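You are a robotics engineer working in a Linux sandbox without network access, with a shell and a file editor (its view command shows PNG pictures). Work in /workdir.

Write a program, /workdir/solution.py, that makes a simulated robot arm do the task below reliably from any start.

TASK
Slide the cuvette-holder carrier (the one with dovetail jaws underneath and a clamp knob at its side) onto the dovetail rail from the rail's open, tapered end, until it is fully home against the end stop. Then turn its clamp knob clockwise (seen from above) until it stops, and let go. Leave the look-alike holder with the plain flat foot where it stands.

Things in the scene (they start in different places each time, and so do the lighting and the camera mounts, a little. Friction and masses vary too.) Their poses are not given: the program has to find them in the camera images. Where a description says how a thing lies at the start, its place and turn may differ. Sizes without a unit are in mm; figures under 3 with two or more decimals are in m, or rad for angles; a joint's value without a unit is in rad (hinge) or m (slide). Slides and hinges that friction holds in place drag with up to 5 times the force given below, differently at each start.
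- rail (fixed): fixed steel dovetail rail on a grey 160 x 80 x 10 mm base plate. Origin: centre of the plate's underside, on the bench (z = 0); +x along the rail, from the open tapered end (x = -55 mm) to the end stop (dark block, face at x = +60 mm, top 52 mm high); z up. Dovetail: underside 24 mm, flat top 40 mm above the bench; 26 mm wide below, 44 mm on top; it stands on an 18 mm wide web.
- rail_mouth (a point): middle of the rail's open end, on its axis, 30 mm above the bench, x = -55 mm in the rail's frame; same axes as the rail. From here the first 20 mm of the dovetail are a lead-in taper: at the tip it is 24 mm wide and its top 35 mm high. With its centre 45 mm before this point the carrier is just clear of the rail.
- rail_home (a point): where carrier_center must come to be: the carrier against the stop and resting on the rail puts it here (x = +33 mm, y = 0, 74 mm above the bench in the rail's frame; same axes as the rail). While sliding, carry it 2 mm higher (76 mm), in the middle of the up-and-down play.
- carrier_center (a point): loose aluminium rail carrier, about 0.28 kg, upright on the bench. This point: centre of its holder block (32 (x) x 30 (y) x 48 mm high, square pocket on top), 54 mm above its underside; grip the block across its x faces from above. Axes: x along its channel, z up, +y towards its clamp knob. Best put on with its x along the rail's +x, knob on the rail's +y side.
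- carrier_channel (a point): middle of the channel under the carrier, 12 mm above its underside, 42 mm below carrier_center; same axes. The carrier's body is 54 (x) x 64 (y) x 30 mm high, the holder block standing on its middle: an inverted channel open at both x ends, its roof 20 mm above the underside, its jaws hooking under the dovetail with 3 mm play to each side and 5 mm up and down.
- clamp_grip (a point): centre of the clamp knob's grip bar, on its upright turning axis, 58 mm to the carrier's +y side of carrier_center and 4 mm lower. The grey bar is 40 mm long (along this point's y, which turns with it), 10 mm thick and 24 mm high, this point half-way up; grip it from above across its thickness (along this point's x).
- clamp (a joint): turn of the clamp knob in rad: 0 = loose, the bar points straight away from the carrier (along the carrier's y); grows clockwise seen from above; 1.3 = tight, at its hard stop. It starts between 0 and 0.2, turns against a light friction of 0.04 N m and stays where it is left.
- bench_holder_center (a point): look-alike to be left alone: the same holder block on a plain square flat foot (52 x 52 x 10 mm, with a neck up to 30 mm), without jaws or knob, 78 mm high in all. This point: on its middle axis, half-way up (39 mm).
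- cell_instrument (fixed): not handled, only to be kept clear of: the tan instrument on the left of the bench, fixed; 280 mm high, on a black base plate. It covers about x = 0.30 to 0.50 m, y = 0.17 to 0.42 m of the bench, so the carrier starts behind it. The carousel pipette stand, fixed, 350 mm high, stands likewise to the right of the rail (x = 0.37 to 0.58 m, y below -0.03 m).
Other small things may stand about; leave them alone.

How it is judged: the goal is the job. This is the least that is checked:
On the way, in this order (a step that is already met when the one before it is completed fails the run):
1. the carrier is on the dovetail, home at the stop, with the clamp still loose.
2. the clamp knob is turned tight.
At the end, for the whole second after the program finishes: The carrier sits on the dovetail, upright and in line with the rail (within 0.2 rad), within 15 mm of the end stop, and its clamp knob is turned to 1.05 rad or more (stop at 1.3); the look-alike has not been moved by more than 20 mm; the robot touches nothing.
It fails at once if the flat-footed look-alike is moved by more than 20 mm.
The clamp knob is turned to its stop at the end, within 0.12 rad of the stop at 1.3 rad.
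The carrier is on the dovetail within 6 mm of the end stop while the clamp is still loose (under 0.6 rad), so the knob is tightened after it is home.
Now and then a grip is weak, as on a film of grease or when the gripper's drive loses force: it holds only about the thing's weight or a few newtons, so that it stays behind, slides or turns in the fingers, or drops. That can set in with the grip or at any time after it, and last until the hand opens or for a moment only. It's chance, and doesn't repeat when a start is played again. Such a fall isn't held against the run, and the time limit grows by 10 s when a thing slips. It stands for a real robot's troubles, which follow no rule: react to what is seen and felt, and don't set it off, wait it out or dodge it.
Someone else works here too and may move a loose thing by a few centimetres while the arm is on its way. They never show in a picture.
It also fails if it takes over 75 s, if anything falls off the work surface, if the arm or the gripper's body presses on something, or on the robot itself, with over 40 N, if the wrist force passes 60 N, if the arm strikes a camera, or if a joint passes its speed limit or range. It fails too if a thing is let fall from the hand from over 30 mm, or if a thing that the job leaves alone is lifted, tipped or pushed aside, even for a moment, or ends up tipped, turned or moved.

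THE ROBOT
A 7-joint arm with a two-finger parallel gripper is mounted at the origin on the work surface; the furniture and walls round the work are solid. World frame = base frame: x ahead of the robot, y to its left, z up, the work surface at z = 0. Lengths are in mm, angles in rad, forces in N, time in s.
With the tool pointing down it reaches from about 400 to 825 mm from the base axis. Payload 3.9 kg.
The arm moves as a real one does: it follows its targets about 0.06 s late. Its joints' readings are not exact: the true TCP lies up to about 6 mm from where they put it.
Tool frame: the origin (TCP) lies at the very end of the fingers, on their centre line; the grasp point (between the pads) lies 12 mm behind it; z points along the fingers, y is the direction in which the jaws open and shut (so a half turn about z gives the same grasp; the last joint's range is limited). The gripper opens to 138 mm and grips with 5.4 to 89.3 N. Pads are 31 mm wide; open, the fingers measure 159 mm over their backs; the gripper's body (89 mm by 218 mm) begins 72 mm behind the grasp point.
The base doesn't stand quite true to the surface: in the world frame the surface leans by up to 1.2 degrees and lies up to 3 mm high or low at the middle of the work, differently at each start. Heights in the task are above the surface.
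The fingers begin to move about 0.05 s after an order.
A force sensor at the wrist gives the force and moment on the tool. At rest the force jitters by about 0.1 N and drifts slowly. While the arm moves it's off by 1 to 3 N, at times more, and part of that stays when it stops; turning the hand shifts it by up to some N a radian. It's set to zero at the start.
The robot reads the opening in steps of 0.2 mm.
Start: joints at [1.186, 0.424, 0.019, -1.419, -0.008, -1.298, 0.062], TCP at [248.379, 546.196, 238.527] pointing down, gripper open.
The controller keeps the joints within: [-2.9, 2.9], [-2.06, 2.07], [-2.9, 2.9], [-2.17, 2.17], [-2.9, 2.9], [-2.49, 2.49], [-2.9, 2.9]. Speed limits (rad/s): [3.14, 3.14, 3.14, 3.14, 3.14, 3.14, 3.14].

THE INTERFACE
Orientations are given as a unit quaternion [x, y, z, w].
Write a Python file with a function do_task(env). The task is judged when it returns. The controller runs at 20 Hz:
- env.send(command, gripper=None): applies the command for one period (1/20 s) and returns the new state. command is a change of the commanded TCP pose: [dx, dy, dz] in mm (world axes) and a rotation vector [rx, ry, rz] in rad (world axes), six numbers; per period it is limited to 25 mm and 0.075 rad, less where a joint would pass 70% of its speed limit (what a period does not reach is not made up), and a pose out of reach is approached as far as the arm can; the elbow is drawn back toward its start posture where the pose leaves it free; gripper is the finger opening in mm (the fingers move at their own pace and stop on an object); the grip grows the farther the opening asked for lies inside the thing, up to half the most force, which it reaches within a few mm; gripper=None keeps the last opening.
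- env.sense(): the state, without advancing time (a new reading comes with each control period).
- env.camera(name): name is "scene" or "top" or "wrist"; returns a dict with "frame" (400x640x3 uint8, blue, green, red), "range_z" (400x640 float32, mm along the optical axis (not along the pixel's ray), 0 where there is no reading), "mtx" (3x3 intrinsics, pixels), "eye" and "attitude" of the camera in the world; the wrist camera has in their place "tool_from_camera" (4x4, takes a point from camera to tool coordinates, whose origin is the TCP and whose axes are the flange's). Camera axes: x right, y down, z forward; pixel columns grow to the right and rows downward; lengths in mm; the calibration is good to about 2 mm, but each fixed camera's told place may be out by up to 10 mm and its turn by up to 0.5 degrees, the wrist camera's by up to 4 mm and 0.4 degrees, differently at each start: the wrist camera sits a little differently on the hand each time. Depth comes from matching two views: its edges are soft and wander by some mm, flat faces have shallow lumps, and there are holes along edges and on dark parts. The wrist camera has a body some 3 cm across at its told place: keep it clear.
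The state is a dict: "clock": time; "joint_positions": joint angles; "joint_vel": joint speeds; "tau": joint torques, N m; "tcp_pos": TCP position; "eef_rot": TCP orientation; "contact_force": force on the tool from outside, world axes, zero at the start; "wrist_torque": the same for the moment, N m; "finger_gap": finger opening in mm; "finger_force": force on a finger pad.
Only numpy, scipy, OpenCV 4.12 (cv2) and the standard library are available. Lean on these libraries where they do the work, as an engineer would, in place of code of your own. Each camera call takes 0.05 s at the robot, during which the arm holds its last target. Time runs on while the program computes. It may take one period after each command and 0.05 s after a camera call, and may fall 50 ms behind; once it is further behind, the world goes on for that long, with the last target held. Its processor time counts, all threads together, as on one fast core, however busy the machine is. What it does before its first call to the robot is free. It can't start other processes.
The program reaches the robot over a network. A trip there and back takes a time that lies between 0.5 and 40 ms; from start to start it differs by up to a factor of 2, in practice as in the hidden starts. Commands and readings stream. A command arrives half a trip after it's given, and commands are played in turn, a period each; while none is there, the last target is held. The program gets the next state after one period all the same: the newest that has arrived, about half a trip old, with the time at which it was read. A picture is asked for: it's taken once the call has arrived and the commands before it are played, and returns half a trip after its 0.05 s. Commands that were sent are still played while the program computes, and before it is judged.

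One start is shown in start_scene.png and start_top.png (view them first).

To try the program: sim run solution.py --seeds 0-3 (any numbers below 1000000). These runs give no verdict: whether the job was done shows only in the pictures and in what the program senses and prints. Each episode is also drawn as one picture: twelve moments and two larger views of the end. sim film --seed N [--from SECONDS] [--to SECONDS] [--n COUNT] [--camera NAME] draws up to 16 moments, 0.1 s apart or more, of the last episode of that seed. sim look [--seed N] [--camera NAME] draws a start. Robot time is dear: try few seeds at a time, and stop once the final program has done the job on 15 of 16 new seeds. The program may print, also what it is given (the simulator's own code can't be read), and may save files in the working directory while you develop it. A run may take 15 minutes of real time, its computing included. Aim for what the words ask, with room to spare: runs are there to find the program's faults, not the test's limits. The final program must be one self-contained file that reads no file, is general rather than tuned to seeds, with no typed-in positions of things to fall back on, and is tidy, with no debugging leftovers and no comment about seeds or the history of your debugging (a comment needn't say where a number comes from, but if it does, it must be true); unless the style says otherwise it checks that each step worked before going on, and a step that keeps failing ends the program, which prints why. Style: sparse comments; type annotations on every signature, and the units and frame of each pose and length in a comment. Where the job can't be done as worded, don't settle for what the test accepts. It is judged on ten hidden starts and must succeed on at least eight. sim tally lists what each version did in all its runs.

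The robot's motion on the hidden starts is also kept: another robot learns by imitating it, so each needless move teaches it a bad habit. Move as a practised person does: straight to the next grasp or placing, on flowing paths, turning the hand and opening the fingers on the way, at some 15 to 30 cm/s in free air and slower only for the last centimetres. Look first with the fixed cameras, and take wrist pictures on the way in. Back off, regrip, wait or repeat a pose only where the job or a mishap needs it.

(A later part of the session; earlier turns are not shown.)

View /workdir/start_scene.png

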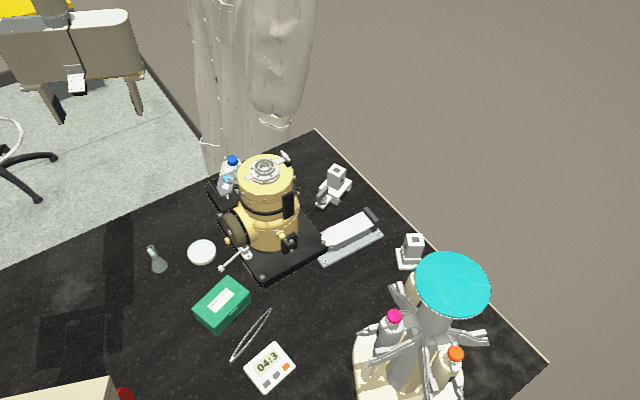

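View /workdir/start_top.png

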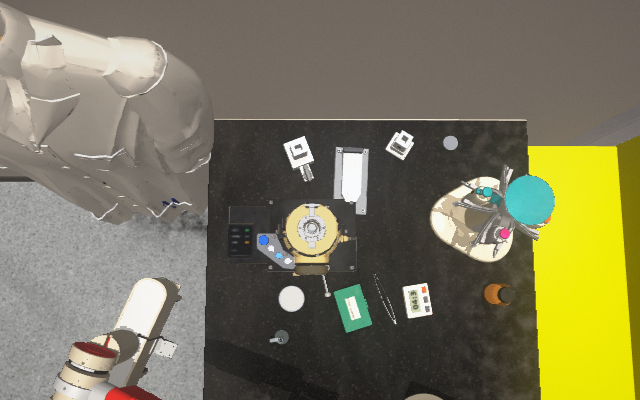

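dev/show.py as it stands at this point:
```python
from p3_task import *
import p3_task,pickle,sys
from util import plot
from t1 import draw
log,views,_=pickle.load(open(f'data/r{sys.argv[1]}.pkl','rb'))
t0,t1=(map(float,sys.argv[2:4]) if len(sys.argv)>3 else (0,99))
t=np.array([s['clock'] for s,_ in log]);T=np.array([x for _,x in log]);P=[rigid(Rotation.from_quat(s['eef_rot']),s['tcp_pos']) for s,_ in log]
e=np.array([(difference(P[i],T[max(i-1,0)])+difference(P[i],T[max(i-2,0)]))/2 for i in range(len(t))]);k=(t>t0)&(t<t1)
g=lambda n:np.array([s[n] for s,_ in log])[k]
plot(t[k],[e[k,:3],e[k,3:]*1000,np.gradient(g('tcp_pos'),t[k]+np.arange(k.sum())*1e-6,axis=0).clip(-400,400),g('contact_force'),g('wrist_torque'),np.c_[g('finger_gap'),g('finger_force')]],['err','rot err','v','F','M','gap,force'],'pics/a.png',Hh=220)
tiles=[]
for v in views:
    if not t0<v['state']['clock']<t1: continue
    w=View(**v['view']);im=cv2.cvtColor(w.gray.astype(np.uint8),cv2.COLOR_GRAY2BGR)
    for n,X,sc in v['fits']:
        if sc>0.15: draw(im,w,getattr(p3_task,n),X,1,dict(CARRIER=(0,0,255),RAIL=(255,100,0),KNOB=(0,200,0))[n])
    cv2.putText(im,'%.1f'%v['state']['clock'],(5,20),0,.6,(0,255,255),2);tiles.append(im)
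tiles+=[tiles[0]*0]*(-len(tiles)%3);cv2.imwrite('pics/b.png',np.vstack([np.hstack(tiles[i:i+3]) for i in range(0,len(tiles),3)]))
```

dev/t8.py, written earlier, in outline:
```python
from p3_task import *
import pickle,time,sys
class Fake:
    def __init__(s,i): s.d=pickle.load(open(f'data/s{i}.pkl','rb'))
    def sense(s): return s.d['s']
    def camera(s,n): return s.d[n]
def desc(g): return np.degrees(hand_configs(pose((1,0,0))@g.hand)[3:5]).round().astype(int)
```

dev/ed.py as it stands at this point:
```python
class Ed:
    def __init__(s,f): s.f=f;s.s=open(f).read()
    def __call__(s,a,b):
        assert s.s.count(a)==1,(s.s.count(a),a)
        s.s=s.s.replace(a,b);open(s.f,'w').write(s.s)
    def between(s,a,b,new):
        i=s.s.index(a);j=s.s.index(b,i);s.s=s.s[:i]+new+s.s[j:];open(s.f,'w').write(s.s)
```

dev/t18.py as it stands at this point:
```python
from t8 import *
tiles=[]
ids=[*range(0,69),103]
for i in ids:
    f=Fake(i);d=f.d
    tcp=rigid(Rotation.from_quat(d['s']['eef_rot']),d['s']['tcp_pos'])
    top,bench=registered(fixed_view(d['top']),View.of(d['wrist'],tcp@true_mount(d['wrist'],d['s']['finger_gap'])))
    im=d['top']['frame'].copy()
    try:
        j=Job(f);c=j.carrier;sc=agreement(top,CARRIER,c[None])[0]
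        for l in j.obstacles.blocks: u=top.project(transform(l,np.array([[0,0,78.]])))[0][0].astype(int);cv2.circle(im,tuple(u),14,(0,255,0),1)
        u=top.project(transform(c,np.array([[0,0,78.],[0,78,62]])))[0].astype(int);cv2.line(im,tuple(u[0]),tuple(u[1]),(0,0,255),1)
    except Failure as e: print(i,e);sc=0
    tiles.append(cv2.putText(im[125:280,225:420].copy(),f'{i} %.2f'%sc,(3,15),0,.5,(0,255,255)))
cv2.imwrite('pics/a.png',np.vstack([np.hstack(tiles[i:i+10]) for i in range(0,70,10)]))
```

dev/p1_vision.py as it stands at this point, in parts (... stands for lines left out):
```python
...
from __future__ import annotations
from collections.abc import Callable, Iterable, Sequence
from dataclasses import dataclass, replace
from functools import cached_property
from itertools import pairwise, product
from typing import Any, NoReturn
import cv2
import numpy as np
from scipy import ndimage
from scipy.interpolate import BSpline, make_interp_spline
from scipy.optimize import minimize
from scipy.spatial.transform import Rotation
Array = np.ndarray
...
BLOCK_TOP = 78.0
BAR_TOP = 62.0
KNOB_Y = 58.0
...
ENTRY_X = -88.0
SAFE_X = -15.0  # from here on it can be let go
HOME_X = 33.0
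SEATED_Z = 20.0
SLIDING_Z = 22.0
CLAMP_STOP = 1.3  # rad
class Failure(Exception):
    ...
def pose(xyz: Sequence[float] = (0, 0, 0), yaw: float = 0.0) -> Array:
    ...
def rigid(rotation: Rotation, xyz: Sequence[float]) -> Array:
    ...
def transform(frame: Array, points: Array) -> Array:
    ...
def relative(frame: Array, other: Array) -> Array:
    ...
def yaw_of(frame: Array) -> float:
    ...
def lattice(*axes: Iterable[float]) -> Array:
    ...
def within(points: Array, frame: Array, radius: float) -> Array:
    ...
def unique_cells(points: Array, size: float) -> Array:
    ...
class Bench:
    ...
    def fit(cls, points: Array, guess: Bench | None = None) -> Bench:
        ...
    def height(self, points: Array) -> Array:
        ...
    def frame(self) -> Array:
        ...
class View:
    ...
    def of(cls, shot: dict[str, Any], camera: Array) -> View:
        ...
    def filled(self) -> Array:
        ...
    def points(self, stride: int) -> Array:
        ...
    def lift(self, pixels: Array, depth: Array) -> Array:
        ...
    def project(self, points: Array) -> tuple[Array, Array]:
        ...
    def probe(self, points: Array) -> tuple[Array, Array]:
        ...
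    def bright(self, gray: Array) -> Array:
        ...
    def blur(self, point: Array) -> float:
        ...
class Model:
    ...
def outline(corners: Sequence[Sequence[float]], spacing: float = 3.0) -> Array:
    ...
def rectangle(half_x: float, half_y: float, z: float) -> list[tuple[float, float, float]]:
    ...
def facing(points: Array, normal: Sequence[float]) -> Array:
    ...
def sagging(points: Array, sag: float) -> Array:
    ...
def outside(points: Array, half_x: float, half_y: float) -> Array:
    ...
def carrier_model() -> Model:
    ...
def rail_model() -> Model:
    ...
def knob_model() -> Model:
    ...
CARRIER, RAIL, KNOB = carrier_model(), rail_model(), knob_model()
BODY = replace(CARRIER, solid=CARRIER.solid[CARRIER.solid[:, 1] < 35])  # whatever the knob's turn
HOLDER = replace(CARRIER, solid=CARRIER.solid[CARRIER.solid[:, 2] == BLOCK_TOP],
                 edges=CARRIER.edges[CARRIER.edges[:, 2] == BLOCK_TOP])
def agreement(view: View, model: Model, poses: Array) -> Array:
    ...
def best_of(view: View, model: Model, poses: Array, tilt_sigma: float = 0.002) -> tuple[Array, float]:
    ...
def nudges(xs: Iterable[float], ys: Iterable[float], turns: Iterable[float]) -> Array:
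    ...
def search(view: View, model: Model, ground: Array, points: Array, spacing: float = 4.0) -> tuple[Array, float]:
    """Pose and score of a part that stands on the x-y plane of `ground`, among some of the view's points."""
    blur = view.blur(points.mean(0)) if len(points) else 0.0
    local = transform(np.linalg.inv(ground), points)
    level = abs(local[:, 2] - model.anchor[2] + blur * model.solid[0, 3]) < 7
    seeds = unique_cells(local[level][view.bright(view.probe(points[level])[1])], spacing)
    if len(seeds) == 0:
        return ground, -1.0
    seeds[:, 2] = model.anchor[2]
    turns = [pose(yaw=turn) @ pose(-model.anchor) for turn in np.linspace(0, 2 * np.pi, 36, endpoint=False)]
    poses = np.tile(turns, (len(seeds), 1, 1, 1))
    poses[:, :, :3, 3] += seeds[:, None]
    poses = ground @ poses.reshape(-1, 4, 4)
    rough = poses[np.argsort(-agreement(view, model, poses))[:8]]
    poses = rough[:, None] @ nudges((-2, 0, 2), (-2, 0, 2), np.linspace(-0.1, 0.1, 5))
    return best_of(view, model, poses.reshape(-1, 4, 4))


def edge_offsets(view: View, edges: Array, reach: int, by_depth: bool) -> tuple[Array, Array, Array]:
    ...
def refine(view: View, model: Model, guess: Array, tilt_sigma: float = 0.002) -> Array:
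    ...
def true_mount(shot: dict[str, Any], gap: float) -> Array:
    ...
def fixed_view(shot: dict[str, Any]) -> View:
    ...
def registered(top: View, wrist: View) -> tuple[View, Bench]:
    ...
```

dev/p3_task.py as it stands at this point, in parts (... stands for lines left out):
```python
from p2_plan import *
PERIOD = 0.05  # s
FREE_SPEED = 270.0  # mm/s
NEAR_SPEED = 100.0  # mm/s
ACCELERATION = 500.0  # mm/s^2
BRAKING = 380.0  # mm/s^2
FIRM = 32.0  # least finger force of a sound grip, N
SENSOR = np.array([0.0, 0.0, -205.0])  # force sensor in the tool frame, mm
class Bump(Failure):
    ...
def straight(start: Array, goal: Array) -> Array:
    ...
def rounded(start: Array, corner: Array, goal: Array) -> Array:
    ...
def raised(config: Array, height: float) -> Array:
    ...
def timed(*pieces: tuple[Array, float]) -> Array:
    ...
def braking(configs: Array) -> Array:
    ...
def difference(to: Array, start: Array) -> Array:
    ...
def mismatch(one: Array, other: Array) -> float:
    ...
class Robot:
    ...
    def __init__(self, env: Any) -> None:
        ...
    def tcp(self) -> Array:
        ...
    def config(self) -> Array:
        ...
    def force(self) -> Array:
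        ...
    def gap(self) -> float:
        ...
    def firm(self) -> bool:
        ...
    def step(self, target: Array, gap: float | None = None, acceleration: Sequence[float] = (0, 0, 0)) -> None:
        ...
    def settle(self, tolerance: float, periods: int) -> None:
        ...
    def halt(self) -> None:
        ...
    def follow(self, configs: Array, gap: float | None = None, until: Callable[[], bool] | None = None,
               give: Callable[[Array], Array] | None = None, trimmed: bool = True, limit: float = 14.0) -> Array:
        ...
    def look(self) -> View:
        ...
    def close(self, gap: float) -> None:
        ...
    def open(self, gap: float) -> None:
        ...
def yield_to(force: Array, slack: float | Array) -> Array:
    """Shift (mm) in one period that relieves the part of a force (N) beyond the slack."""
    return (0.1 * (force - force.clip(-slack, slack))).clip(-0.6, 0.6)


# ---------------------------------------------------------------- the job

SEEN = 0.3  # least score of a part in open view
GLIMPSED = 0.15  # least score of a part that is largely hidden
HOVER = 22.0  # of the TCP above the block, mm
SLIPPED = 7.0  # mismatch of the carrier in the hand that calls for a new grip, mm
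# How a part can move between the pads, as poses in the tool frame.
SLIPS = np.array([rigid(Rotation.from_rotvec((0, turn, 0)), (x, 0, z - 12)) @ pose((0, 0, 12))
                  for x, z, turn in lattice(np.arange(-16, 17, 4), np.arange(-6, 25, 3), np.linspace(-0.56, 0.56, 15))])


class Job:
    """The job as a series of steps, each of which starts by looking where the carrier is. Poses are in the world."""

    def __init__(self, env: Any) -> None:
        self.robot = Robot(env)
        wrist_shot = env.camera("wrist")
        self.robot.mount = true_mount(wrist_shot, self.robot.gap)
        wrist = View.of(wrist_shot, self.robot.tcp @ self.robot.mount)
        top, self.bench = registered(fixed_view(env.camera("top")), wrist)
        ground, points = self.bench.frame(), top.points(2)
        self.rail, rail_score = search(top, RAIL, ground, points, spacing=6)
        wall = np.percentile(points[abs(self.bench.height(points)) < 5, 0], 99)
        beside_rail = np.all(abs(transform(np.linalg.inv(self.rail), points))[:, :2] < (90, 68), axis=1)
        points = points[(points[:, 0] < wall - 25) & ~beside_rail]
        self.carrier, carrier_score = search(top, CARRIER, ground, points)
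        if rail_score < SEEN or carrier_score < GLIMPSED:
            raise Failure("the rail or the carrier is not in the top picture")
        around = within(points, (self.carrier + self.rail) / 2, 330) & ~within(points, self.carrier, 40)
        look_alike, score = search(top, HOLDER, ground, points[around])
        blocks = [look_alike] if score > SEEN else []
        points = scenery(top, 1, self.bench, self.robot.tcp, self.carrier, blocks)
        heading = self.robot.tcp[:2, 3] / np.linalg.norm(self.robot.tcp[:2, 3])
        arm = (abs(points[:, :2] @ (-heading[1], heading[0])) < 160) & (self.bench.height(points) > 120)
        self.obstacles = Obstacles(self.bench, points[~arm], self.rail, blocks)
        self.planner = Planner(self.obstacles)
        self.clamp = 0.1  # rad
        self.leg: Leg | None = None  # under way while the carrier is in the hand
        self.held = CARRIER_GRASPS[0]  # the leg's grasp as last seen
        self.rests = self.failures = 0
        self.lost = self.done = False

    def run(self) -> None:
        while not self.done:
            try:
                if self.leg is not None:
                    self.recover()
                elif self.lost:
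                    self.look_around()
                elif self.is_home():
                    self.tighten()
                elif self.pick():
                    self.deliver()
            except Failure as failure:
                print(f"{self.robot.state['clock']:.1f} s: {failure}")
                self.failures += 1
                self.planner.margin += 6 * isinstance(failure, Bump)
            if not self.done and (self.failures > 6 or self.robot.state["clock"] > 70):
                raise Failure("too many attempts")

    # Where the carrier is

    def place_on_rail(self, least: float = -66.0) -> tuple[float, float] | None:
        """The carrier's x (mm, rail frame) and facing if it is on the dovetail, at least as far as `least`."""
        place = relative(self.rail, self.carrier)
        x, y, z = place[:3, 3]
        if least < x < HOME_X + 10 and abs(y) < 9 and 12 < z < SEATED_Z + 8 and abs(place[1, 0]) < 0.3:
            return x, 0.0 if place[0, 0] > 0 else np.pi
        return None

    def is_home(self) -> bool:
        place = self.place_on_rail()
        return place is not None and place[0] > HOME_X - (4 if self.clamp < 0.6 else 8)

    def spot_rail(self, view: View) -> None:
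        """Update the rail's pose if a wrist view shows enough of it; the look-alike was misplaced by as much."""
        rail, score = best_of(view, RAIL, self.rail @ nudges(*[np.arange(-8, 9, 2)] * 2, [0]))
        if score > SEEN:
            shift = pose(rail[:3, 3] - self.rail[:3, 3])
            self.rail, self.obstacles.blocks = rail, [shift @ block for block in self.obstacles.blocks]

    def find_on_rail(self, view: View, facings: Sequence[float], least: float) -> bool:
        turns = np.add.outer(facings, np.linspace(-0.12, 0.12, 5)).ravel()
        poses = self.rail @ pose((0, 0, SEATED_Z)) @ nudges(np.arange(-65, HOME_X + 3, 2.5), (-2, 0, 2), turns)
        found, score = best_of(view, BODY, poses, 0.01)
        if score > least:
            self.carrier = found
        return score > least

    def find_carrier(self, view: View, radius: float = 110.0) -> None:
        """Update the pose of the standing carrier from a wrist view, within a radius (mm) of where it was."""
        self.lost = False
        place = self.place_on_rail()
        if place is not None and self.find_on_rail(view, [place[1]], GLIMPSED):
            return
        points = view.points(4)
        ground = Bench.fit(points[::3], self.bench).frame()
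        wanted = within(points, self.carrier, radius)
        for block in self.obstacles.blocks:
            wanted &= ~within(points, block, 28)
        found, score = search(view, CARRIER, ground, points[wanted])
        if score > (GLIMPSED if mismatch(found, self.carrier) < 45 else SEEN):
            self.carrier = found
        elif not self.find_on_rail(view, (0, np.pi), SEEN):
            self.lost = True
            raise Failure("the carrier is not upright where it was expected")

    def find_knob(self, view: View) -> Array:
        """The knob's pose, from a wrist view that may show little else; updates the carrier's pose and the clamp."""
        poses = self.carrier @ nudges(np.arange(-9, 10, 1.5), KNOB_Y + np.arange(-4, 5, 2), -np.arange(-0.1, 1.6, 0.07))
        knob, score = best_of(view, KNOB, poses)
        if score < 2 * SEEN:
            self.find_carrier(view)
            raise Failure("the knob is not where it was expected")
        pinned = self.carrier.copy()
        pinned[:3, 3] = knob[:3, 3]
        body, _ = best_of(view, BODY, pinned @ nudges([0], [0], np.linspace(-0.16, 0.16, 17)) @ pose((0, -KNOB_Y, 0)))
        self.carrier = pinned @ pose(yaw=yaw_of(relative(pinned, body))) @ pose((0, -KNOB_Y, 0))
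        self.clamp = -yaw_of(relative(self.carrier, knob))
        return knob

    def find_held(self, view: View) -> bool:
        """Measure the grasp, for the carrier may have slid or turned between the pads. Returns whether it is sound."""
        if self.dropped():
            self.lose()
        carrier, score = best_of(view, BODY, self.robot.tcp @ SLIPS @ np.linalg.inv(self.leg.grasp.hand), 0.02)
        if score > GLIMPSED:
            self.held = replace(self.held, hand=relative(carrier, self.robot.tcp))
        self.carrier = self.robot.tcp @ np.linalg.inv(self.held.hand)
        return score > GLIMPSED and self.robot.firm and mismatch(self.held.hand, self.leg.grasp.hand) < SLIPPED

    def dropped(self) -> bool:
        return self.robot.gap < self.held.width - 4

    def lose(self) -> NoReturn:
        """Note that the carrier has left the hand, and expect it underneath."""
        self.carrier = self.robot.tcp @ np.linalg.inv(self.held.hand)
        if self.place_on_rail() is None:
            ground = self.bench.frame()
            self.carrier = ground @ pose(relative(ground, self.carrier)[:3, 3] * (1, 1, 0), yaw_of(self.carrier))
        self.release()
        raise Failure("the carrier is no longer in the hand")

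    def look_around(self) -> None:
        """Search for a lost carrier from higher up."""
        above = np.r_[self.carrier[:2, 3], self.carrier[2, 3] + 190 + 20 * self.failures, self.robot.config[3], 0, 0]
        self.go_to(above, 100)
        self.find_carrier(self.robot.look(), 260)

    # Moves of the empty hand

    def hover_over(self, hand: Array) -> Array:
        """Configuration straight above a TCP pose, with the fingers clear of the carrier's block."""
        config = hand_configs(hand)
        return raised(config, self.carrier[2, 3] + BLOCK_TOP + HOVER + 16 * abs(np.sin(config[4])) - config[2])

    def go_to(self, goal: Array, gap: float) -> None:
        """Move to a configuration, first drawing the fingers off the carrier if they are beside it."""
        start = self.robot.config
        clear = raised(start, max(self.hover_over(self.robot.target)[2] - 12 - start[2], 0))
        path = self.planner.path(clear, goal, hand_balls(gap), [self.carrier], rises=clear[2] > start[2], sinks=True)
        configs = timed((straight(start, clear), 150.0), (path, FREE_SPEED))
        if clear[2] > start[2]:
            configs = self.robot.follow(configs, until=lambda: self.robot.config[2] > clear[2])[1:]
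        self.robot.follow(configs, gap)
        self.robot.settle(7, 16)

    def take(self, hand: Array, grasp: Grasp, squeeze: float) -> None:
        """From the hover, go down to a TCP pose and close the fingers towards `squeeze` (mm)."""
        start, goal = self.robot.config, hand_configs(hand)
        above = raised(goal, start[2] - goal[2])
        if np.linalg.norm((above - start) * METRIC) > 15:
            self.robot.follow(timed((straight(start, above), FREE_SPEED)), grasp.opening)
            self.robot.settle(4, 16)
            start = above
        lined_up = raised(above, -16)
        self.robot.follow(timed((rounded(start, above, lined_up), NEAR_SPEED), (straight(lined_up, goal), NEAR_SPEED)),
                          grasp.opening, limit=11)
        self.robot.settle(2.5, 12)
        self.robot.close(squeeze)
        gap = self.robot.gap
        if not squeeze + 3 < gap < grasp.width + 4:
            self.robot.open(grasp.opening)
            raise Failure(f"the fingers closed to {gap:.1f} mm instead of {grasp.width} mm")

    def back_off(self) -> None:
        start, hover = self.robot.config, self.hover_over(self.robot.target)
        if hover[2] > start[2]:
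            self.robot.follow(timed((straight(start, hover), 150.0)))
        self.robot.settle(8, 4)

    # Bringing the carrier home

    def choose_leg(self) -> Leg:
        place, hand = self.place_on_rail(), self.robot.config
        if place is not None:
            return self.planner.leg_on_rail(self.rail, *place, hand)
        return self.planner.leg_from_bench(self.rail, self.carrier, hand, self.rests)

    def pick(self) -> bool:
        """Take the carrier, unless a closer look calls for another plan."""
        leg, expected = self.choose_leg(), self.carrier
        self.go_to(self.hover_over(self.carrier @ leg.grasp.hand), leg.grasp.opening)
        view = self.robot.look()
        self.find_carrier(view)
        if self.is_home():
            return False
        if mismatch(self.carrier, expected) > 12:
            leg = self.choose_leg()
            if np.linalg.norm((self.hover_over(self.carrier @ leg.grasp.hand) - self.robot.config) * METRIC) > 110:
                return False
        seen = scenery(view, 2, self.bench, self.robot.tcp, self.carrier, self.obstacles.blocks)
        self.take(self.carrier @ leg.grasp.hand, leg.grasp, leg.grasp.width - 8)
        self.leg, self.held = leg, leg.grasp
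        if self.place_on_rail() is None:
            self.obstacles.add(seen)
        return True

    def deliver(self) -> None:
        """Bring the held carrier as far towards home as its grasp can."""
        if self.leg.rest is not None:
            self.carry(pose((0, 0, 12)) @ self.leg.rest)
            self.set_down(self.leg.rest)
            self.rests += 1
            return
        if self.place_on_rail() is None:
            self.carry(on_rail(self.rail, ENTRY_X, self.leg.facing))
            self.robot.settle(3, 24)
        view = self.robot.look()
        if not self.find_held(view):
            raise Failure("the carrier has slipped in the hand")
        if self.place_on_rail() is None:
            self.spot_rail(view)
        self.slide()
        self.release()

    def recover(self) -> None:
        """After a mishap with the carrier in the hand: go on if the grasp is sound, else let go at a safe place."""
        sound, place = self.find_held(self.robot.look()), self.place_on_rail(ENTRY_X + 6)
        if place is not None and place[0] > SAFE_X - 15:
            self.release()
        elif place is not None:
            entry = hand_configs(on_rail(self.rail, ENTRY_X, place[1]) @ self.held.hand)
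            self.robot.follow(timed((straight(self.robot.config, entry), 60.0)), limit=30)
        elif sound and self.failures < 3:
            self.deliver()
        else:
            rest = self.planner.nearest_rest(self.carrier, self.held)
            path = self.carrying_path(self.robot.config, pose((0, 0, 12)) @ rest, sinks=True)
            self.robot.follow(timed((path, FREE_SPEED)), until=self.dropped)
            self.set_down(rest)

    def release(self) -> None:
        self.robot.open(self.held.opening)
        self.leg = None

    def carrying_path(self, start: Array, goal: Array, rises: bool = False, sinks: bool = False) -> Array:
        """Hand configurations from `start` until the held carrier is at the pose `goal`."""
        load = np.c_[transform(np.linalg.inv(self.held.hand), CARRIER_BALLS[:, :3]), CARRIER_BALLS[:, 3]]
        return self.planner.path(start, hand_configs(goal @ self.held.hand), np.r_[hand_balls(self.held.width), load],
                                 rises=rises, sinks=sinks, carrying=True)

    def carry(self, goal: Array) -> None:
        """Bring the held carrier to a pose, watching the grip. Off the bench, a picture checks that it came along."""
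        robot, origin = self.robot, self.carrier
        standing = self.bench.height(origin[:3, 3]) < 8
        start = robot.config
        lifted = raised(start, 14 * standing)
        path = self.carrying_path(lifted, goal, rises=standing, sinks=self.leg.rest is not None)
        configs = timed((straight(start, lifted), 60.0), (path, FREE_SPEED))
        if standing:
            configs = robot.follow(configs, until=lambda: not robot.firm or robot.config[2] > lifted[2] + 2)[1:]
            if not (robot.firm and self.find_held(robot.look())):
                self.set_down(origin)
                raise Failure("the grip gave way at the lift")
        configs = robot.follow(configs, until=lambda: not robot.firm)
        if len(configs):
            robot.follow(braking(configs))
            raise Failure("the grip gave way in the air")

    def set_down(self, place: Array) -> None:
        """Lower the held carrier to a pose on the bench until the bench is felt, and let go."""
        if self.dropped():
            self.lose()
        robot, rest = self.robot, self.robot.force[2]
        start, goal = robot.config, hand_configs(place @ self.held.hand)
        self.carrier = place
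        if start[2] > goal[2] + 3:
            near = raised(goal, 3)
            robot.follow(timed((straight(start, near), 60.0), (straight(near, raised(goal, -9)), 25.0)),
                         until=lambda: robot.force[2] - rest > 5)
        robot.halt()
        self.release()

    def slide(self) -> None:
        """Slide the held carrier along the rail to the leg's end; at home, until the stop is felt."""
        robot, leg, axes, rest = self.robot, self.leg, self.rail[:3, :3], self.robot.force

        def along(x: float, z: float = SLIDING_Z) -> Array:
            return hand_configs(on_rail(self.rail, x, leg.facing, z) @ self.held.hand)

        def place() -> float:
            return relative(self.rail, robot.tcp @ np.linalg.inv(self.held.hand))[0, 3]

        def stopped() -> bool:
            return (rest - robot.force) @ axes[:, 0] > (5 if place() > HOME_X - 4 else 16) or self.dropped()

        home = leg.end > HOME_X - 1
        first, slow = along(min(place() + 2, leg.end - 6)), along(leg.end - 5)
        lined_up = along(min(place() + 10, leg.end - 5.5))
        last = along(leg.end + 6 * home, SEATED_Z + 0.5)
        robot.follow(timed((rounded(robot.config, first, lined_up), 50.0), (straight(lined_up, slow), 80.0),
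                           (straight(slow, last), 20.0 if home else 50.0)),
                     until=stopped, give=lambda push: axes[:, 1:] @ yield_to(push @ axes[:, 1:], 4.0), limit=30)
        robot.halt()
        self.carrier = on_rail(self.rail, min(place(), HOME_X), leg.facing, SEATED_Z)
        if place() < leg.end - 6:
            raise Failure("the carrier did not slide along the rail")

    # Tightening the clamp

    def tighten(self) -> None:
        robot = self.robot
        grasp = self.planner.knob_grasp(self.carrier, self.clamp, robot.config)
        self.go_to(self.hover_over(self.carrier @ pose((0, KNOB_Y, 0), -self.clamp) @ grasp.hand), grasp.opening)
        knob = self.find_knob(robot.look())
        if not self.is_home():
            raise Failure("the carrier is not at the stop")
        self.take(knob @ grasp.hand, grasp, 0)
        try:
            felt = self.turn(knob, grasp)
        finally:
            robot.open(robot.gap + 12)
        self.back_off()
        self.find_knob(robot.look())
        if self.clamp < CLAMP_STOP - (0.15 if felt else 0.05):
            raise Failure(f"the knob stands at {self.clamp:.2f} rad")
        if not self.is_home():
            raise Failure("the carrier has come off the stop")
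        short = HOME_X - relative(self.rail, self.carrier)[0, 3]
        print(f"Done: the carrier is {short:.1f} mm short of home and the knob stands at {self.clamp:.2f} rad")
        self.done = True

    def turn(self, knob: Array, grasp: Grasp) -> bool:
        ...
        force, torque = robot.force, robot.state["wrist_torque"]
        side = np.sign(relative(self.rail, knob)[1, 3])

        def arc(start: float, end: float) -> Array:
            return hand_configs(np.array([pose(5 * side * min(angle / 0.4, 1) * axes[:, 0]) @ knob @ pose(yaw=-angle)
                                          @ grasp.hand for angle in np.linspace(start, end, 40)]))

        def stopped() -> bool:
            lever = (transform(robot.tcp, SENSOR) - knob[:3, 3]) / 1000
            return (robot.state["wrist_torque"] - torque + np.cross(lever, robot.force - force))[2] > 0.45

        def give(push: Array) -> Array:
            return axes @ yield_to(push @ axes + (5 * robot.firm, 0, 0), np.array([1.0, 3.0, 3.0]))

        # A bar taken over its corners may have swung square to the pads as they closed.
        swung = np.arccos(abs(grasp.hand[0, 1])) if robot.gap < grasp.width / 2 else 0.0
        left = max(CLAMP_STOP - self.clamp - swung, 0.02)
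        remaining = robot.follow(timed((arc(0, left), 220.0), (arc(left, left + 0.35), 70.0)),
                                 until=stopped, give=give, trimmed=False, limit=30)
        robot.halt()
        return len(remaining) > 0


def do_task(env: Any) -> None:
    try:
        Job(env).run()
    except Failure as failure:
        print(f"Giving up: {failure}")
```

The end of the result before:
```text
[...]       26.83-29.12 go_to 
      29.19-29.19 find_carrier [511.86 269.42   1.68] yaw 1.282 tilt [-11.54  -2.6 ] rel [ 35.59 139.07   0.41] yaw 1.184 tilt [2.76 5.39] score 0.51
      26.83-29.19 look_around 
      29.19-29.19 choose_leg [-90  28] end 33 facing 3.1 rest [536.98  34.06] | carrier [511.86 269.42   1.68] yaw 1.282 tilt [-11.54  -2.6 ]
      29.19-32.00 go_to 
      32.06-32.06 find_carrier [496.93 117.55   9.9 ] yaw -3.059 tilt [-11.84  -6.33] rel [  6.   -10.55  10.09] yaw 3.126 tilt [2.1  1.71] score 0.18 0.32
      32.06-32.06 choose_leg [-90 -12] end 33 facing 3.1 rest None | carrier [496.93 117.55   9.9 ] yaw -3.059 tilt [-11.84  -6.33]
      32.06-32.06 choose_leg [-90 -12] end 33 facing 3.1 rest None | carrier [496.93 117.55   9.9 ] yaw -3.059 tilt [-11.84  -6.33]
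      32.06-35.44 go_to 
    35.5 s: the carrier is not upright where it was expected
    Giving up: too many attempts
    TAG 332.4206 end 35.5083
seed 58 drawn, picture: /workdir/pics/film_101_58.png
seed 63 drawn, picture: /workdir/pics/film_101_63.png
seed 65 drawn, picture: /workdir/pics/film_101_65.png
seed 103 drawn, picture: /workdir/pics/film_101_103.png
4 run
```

```bash
cd /workdir; export OMP_NUM_THREADS=1; python dev/show.py 103 4 10; cp pics/b.png pics/c.png; python dev/show.py 65 23 29
```

View /workdir/pics/c.png

View /workdir/pics/a.png

View /workdir/pics/b.png

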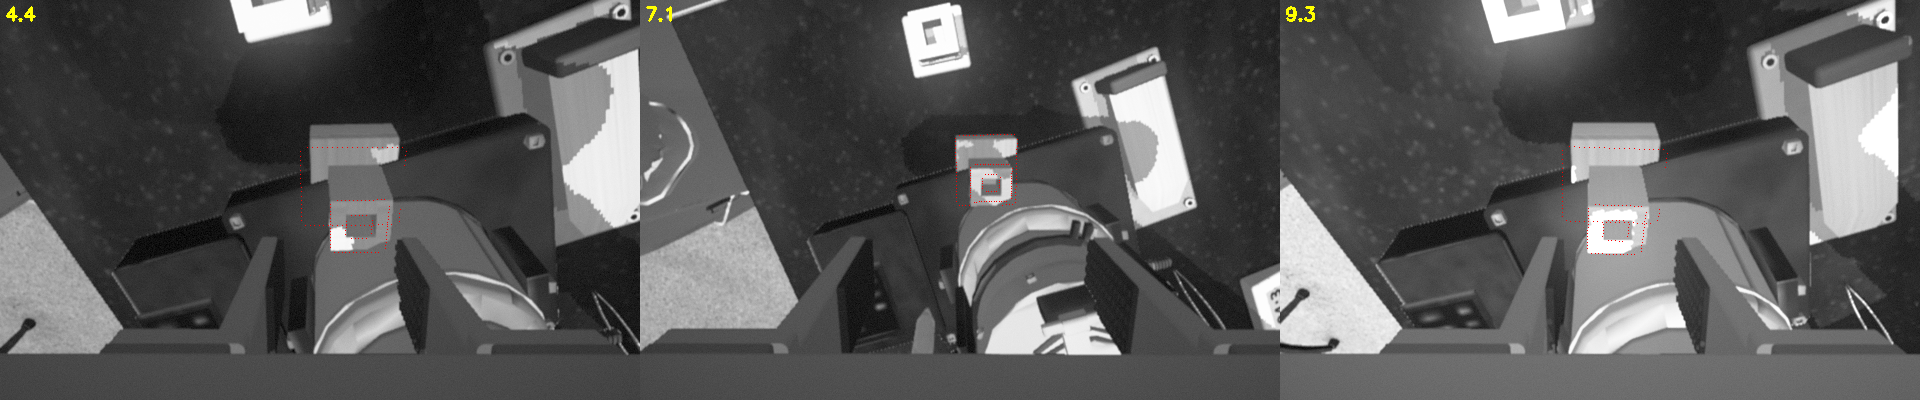

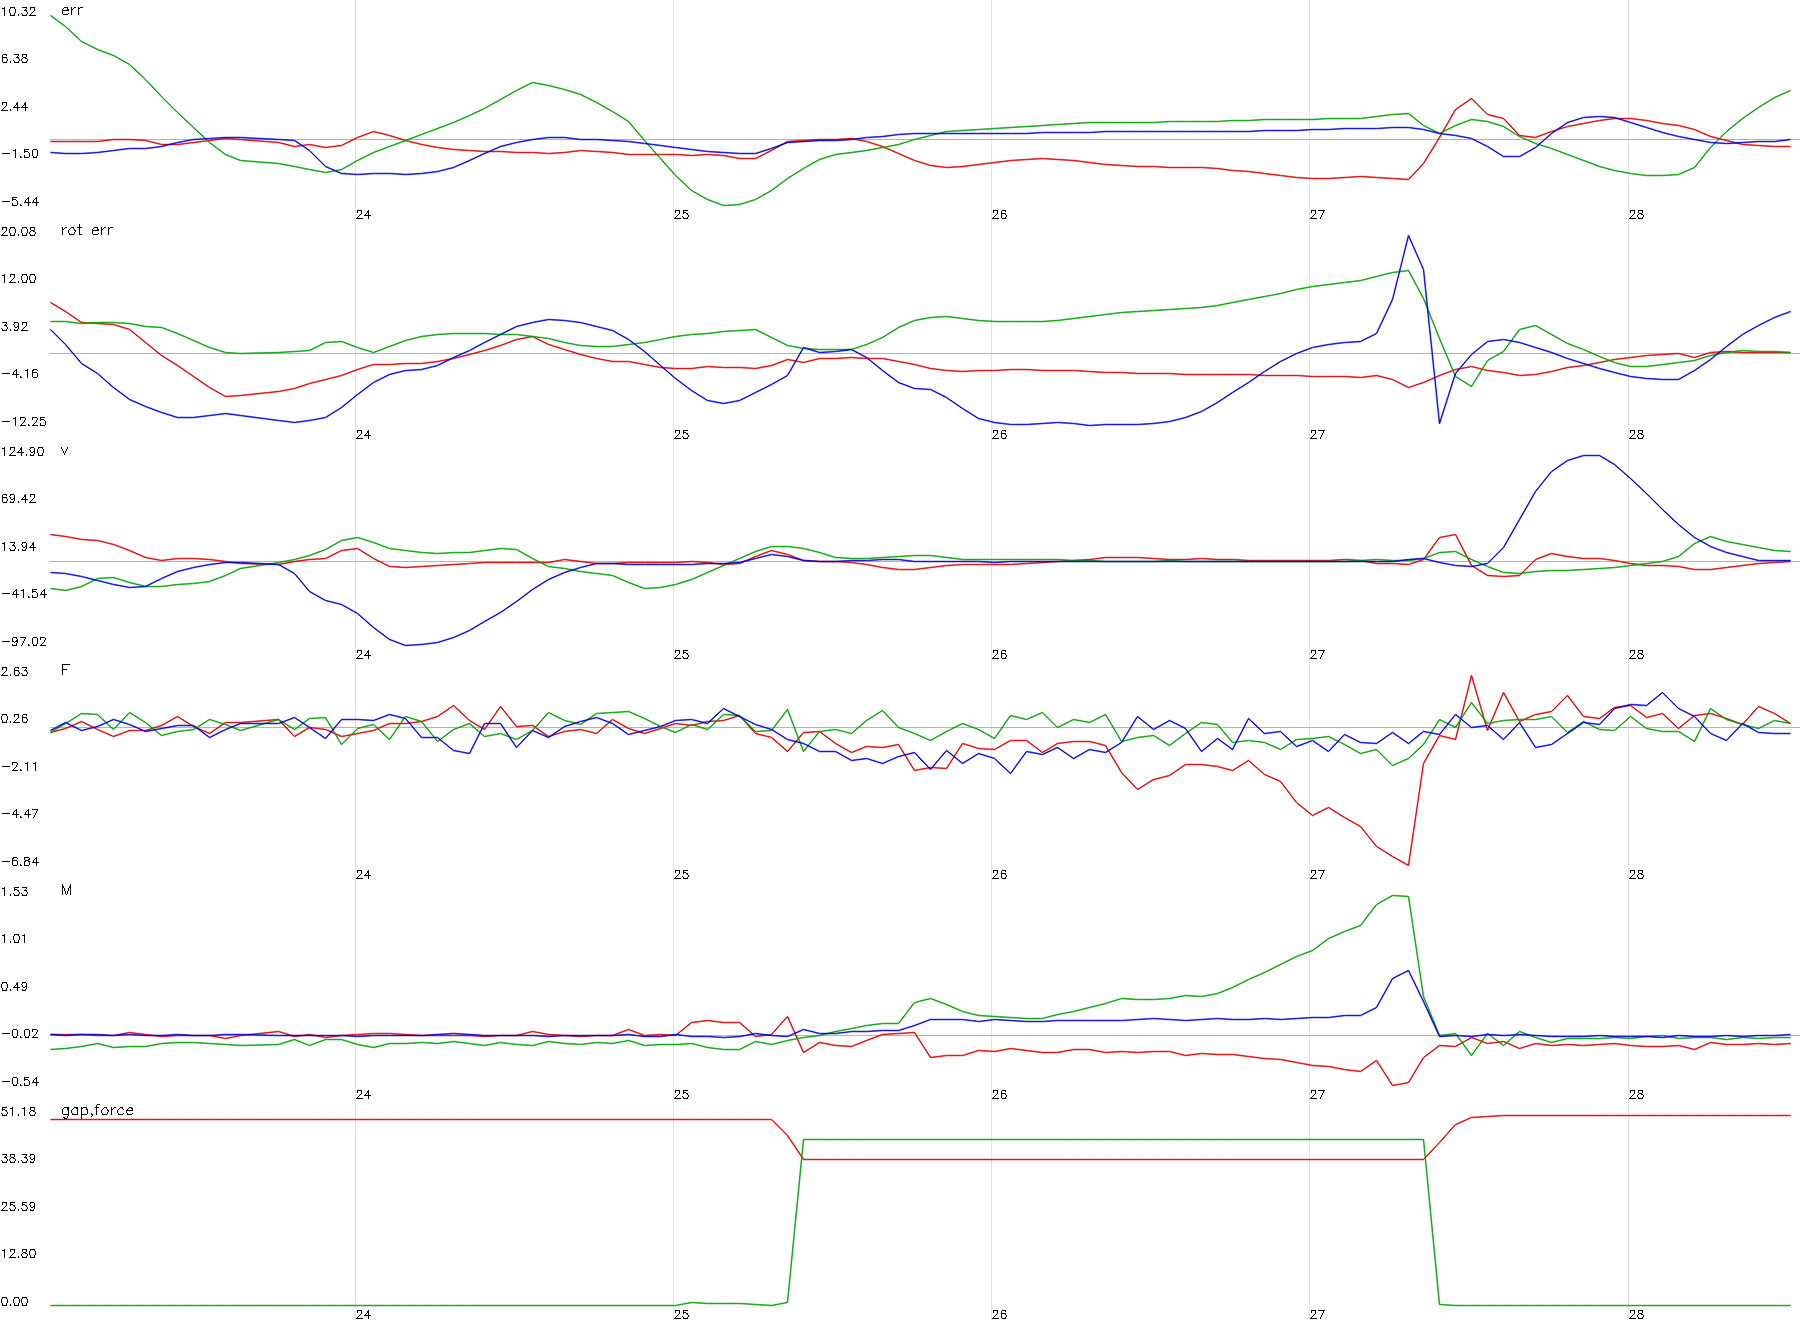

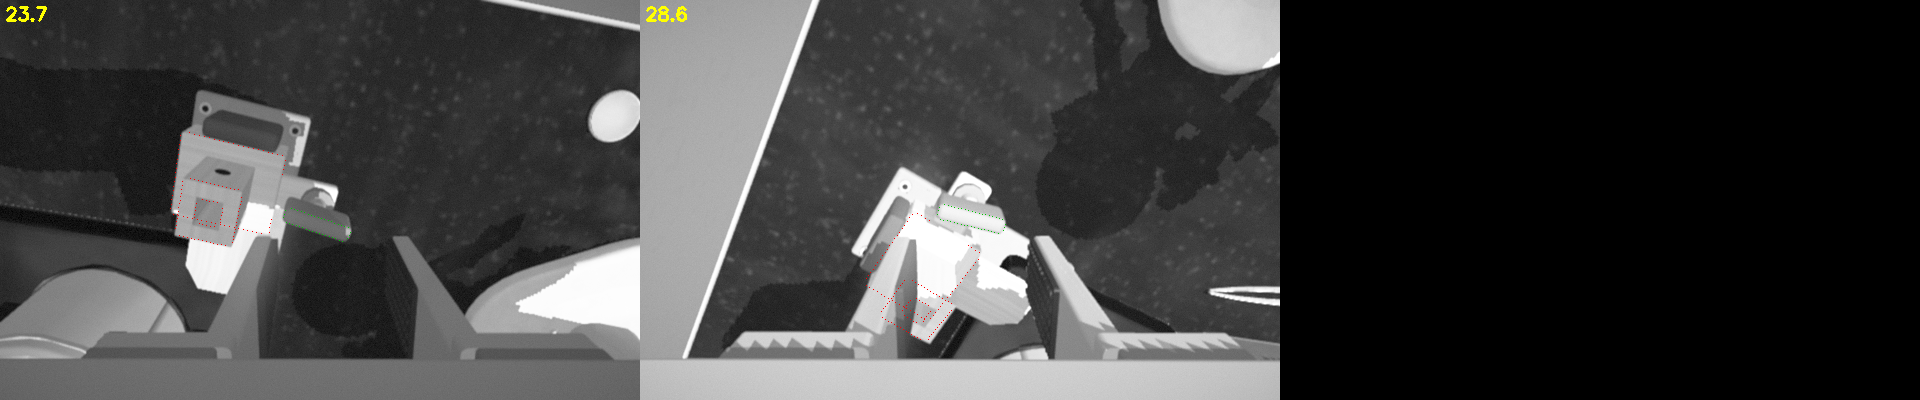

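```bash
cd /workdir; export OMP_NUM_THREADS=1; cat > dev/t19.py <<'E'
from t8 import *
log,views,sh=pickle.load(open('data/r103.pkl','rb'))
f=Fake(0);f.d=sh;j=Job(f)
for v in views[:5]:
    w=View(**v['view']);pts=w.points(4);g=Bench.fit(pts[::3],j.bench)
    print(v['state']['clock'],[(n,X[:3,3],round(yaw_of(X),2),round(s,2)) for n,X,s in v['fits']],g.plane*1000,j.bench.plane*1000)
    X=v['fits'][0][1]
    for k in range(4):
        P,s=best_of(w,CARRIER,X@nudges((-2,0,2),(-2,0,2),k*np.pi/2+np.linspace(-.1,.1,5)))
        b,gr=w.probe(transform(P,CARRIER.solid[:,:3]));z=CARRIER.solid[:,2]
        print('   ',P[:3,3],round(yaw_of(P),2),round(s,2),[(int(zz),int((abs(b[z==zz])<4).sum()),int(((abs(b[z==zz])<4)&w.bright(gr[z==zz])).sum()),int((b[z==zz]>4).sum())) for zz in np.unique(z)],np.percentile(w.gray[::8,::8],15))
E
python dev/t19.py
```

```text
4.425 [('CARRIER', array([511.01, 274.28,   1.14]), 2.84, 0.21), ('CARRIER', array([425.18, 119.02,  18.98]), -3.04, -0.1)] [   11.04     5.68 -6283.98] [   12.95     8.5  -7658.44]
    [510.82 274.41   1.22] 2.85 0.22 [(30, 17, 17, 4), (61, 0, 0, 24), (78, 24, 24, 0)] 33.0
    [511.53 273.01   1.27] -1.85 0.32 [(30, 21, 21, 0), (61, 0, 0, 19), (78, 24, 24, 0)] 33.0
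    [510.83 274.42   1.16] -0.29 0.21 [(30, 17, 17, 4), (61, 0, 0, 24), (78, 24, 24, 0)] 33.0
    [511.48 273.08   1.27] 1.28 0.54 [(30, 21, 21, 0), (61, 0, 0, 0), (78, 24, 24, 0)] 33.0
7.1167 [('CARRIER', array([515.41, 269.51,   1.71]), 1.29, 0.52)] [   12.39     3.22 -5600.28] [   12.95     8.5  -7658.44]
    [513.42 270.09   1.81] 1.29 0.5 [(30, 20, 16, 0), (61, 0, 0, 0), (78, 24, 24, 0)] 43.0
    [516.83 270.2    1.55] 2.87 0.2 [(30, 17, 14, 5), (61, 0, 0, 24), (78, 18, 18, 6)] 43.0
    [513.   270.2    1.72] -1.85 0.22 [(30, 18, 16, 0), (61, 0, 0, 24), (78, 23, 23, 0)] 43.0
    [516.65 270.32   1.48] -0.26 0.2 [(30, 18, 14, 3), (61, 0, 0, 24), (78, 20, 20, 4)] 43.0
9.3333 [('CARRIER', array([512.77, 270.29,   0.33]), 2.82, 0.2), ('CARRIER', array([469.23, 114.34,   9.68]), -3.04, 0.04)] [   13.04     0.78 -6551.78] [   12.95     8.5  -7658.44]
    [512.68 270.53   0.43] 2.84 0.21 [(30, 17, 16, 4), (61, 0, 0, 24), (78, 24, 24, 0)] 50.0
    [513.26 269.25   0.52] -1.86 0.26 [(30, 20, 20, 0), (61, 0, 0, 24), (78, 24, 24, 0)] 50.0
    [512.7  270.52   0.43] -0.3 0.2 [(30, 17, 16, 4), (61, 0, 0, 24), (78, 24, 24, 0)] 50.0
    [513.24 269.3    0.54] 1.28 0.53 [(30, 20, 20, 0), (61, 0, 0, 0), (78, 24, 24, 0)] 50.0
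11.55 [('CARRIER', array([512.34, 270.26,   1.63]), 1.29, 0.52)] [   12.       2.81 -5412.74] [   12.95     8.5  -7658.44]
    [512.31 270.28   1.64] 1.29 0.53 [(30, 21, 18, 0), (61, 0, 0, 0), (78, 24, 24, 0)] 44.0
    [511.5  270.44   1.65] 2.85 0.14 [(30, 17, 10, 4), (61, 0, 0, 24), (78, 23, 23, 0)] 44.0
    [512.34 270.26   1.65] -1.85 0.26 [(30, 21, 18, 0), (61, 0, 0, 24), (78, 24, 24, 0)] 44.0
    [512.67 270.42   1.7 ] -0.39 0.18 [(30, 20, 10, 2), (61, 0, 0, 23), (78, 24, 24, 0)] 44.0
13.7083 [('CARRIER', array([512.31, 268.88,   0.72]), 2.84, 0.22), ('CARRIER', array([468.84, 114.66,   9.75]), -3.06, 0.02)] [   13.68     0.6  -6492.26] [   12.95     8.5  -7658.44]
    [512.27 268.9    0.88] 2.86 0.18 [(30, 13, 12, 2), (61, 0, 0, 24), (78, 24, 24, 0)] 51.0
    [513.45 269.67   1.08] -1.86 0.29 [(30, 22, 22, 0), (61, 0, 0, 24), (78, 24, 24, 0)] 51.0
    [512.9  270.8    0.89] -0.29 0.19 [(30, 16, 15, 4), (61, 0, 0, 24), (78, 24, 24, 0)] 51.0
    [513.46 269.55   0.97] 1.28 0.55 [(30, 22, 22, 0), (61, 0, 0, 0), (78, 24, 24, 0)] 51.0
```

```bash
cd /workdir/dev; export OMP_NUM_THREADS=1 OPENBLAS_NUM_THREADS=1; python - <<'E'
from ed import Ed
r=Ed('p1_vision.py')
r('''    poses = rough[:, None] @ nudges((-2, 0, 2), (-2, 0, 2), np.linspace(-0.1, 0.1, 5))
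''','''    # A holder block looks much the same after each quarter turn.
    turns = np.add.outer(np.arange(4) * np.pi / 2, np.linspace(-0.1, 0.1, 5)).ravel()
    poses = rough[:, None] @ nudges((-2, 0, 2), (-2, 0, 2), turns)
''')
r=Ed('p3_task.py')
r('(0, np.pi), SEEN):','(0, np.pi), 1.5 * SEEN):')
r.between('        def stopped() -> bool:\n            return (rest','    # Tightening the clamp','''        def stopped() -> bool:
            push = (rest - robot.force) @ axes[:, 0]
            return push > np.interp(place() - HOME_X, (-12, -3), (16, 5)) or self.dropped()

        home = leg.end > HOME_X - 1
        first, slow = along(min(place() + 2, leg.end - 6)), along(leg.end - 5)
        lined_up = along(min(place() + 10, leg.end - 5.5))
        last = along(leg.end + 12 * home, SEATED_Z + 0.5)
        left = robot.follow(timed((rounded(robot.config, first, lined_up), 50.0), (straight(lined_up, slow), 80.0),
                                  (straight(slow, last), 20.0 if home else 50.0)),
                            until=stopped, give=lambda push: axes[:, 1:] @ yield_to(push @ axes[:, 1:], 4.0), limit=30)
        robot.halt()
        self.carrier = on_rail(self.rail, place(), leg.facing, SEATED_Z)
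        if place() < leg.end - 8 or self.dropped():
            raise Failure("the carrier did not slide along the rail")
        if home and len(left) == 0:
            raise Failure("the end stop was not felt")
        if home:
            # The stop is a better measure of where the rail ends than the pictures.
            self.rail = self.rail @ pose((place() - HOME_X, 0, 0))

''')
r("x < HOME_X + 10 and","x < HOME_X + 15 and")
r('''        short = HOME_X - relative(self.rail, self.carrier)[0, 3]
        print(f"Done: the carrier is {short:.1f} mm short of home and the knob stands at {self.clamp:.2f} rad")''','''        place = relative(self.rail, self.carrier)
        print(f"Done: carrier {abs(HOME_X - place[0, 3]):.1f} mm from home, {abs(place[1, 0]):.2f} rad off line, "
              f"knob on the {'+' if place[0, 0] > 0 else '-'}y side at {self.clamp:.2f} rad")''')
E
cd ..; cat >> dev/t19.py <<'E'
for v in views[:5]:
    w=View(**v['view']);j.carrier=pose((510,288,1),1.27);t=time.process_time();j.find_carrier(w);print(j.carrier[:3,3],yaw_of(j.carrier),time.process_time()-t)
E
python dev/t19.py | tail -5; python dev/t18.py
```

View /workdir/pics/a.png

```text
13.7083 [('CARRIER', array([512.31, 268.88,   0.72]), 2.84, 0.22), ('CARRIER', array([468.84, 114.66,   9.75]), -3.06, 0.02)] [   13.68     0.6  -6492.26] [   12.95     8.5  -7658.44]
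    [512.27 268.9    0.88] 2.86 0.18 [(30, 13, 12, 2), (61, 0, 0, 24), (78, 24, 24, 0)] 51.0
    [513.45 269.67   1.08] -1.86 0.29 [(30, 22, 22, 0), (61, 0, 0, 24), (78, 24, 24, 0)] 51.0
    [512.9  270.8    0.89] -0.29 0.19 [(30, 16, 15, 4), (61, 0, 0, 24), (78, 24, 24, 0)] 51.0
    [513.46 269.55   0.97] 1.28 0.55 [(30, 22, 22, 0), (61, 0, 0, 0), (78, 24, 24, 0)] 51.0
Traceback (most recent call last):
  File "/workdir/dev/t19.py", line 13, in <module>
    w=View(**v['view']);j.carrier=pose((510,288,1),1.27);t=time.process_time();j.find_carrier(w);print(j.carrier[:3,3],yaw_of(j.carrier),time.process_time()-t)
                                                                               ~~~~~~~~~~~~~~^^^
  File "/workdir/dev/p3_task.py", line 281, in find_carrier
    raise Failure("the carrier is not upright where it was expected")
p1_vision.Failure: the carrier is not upright where it was expected
```

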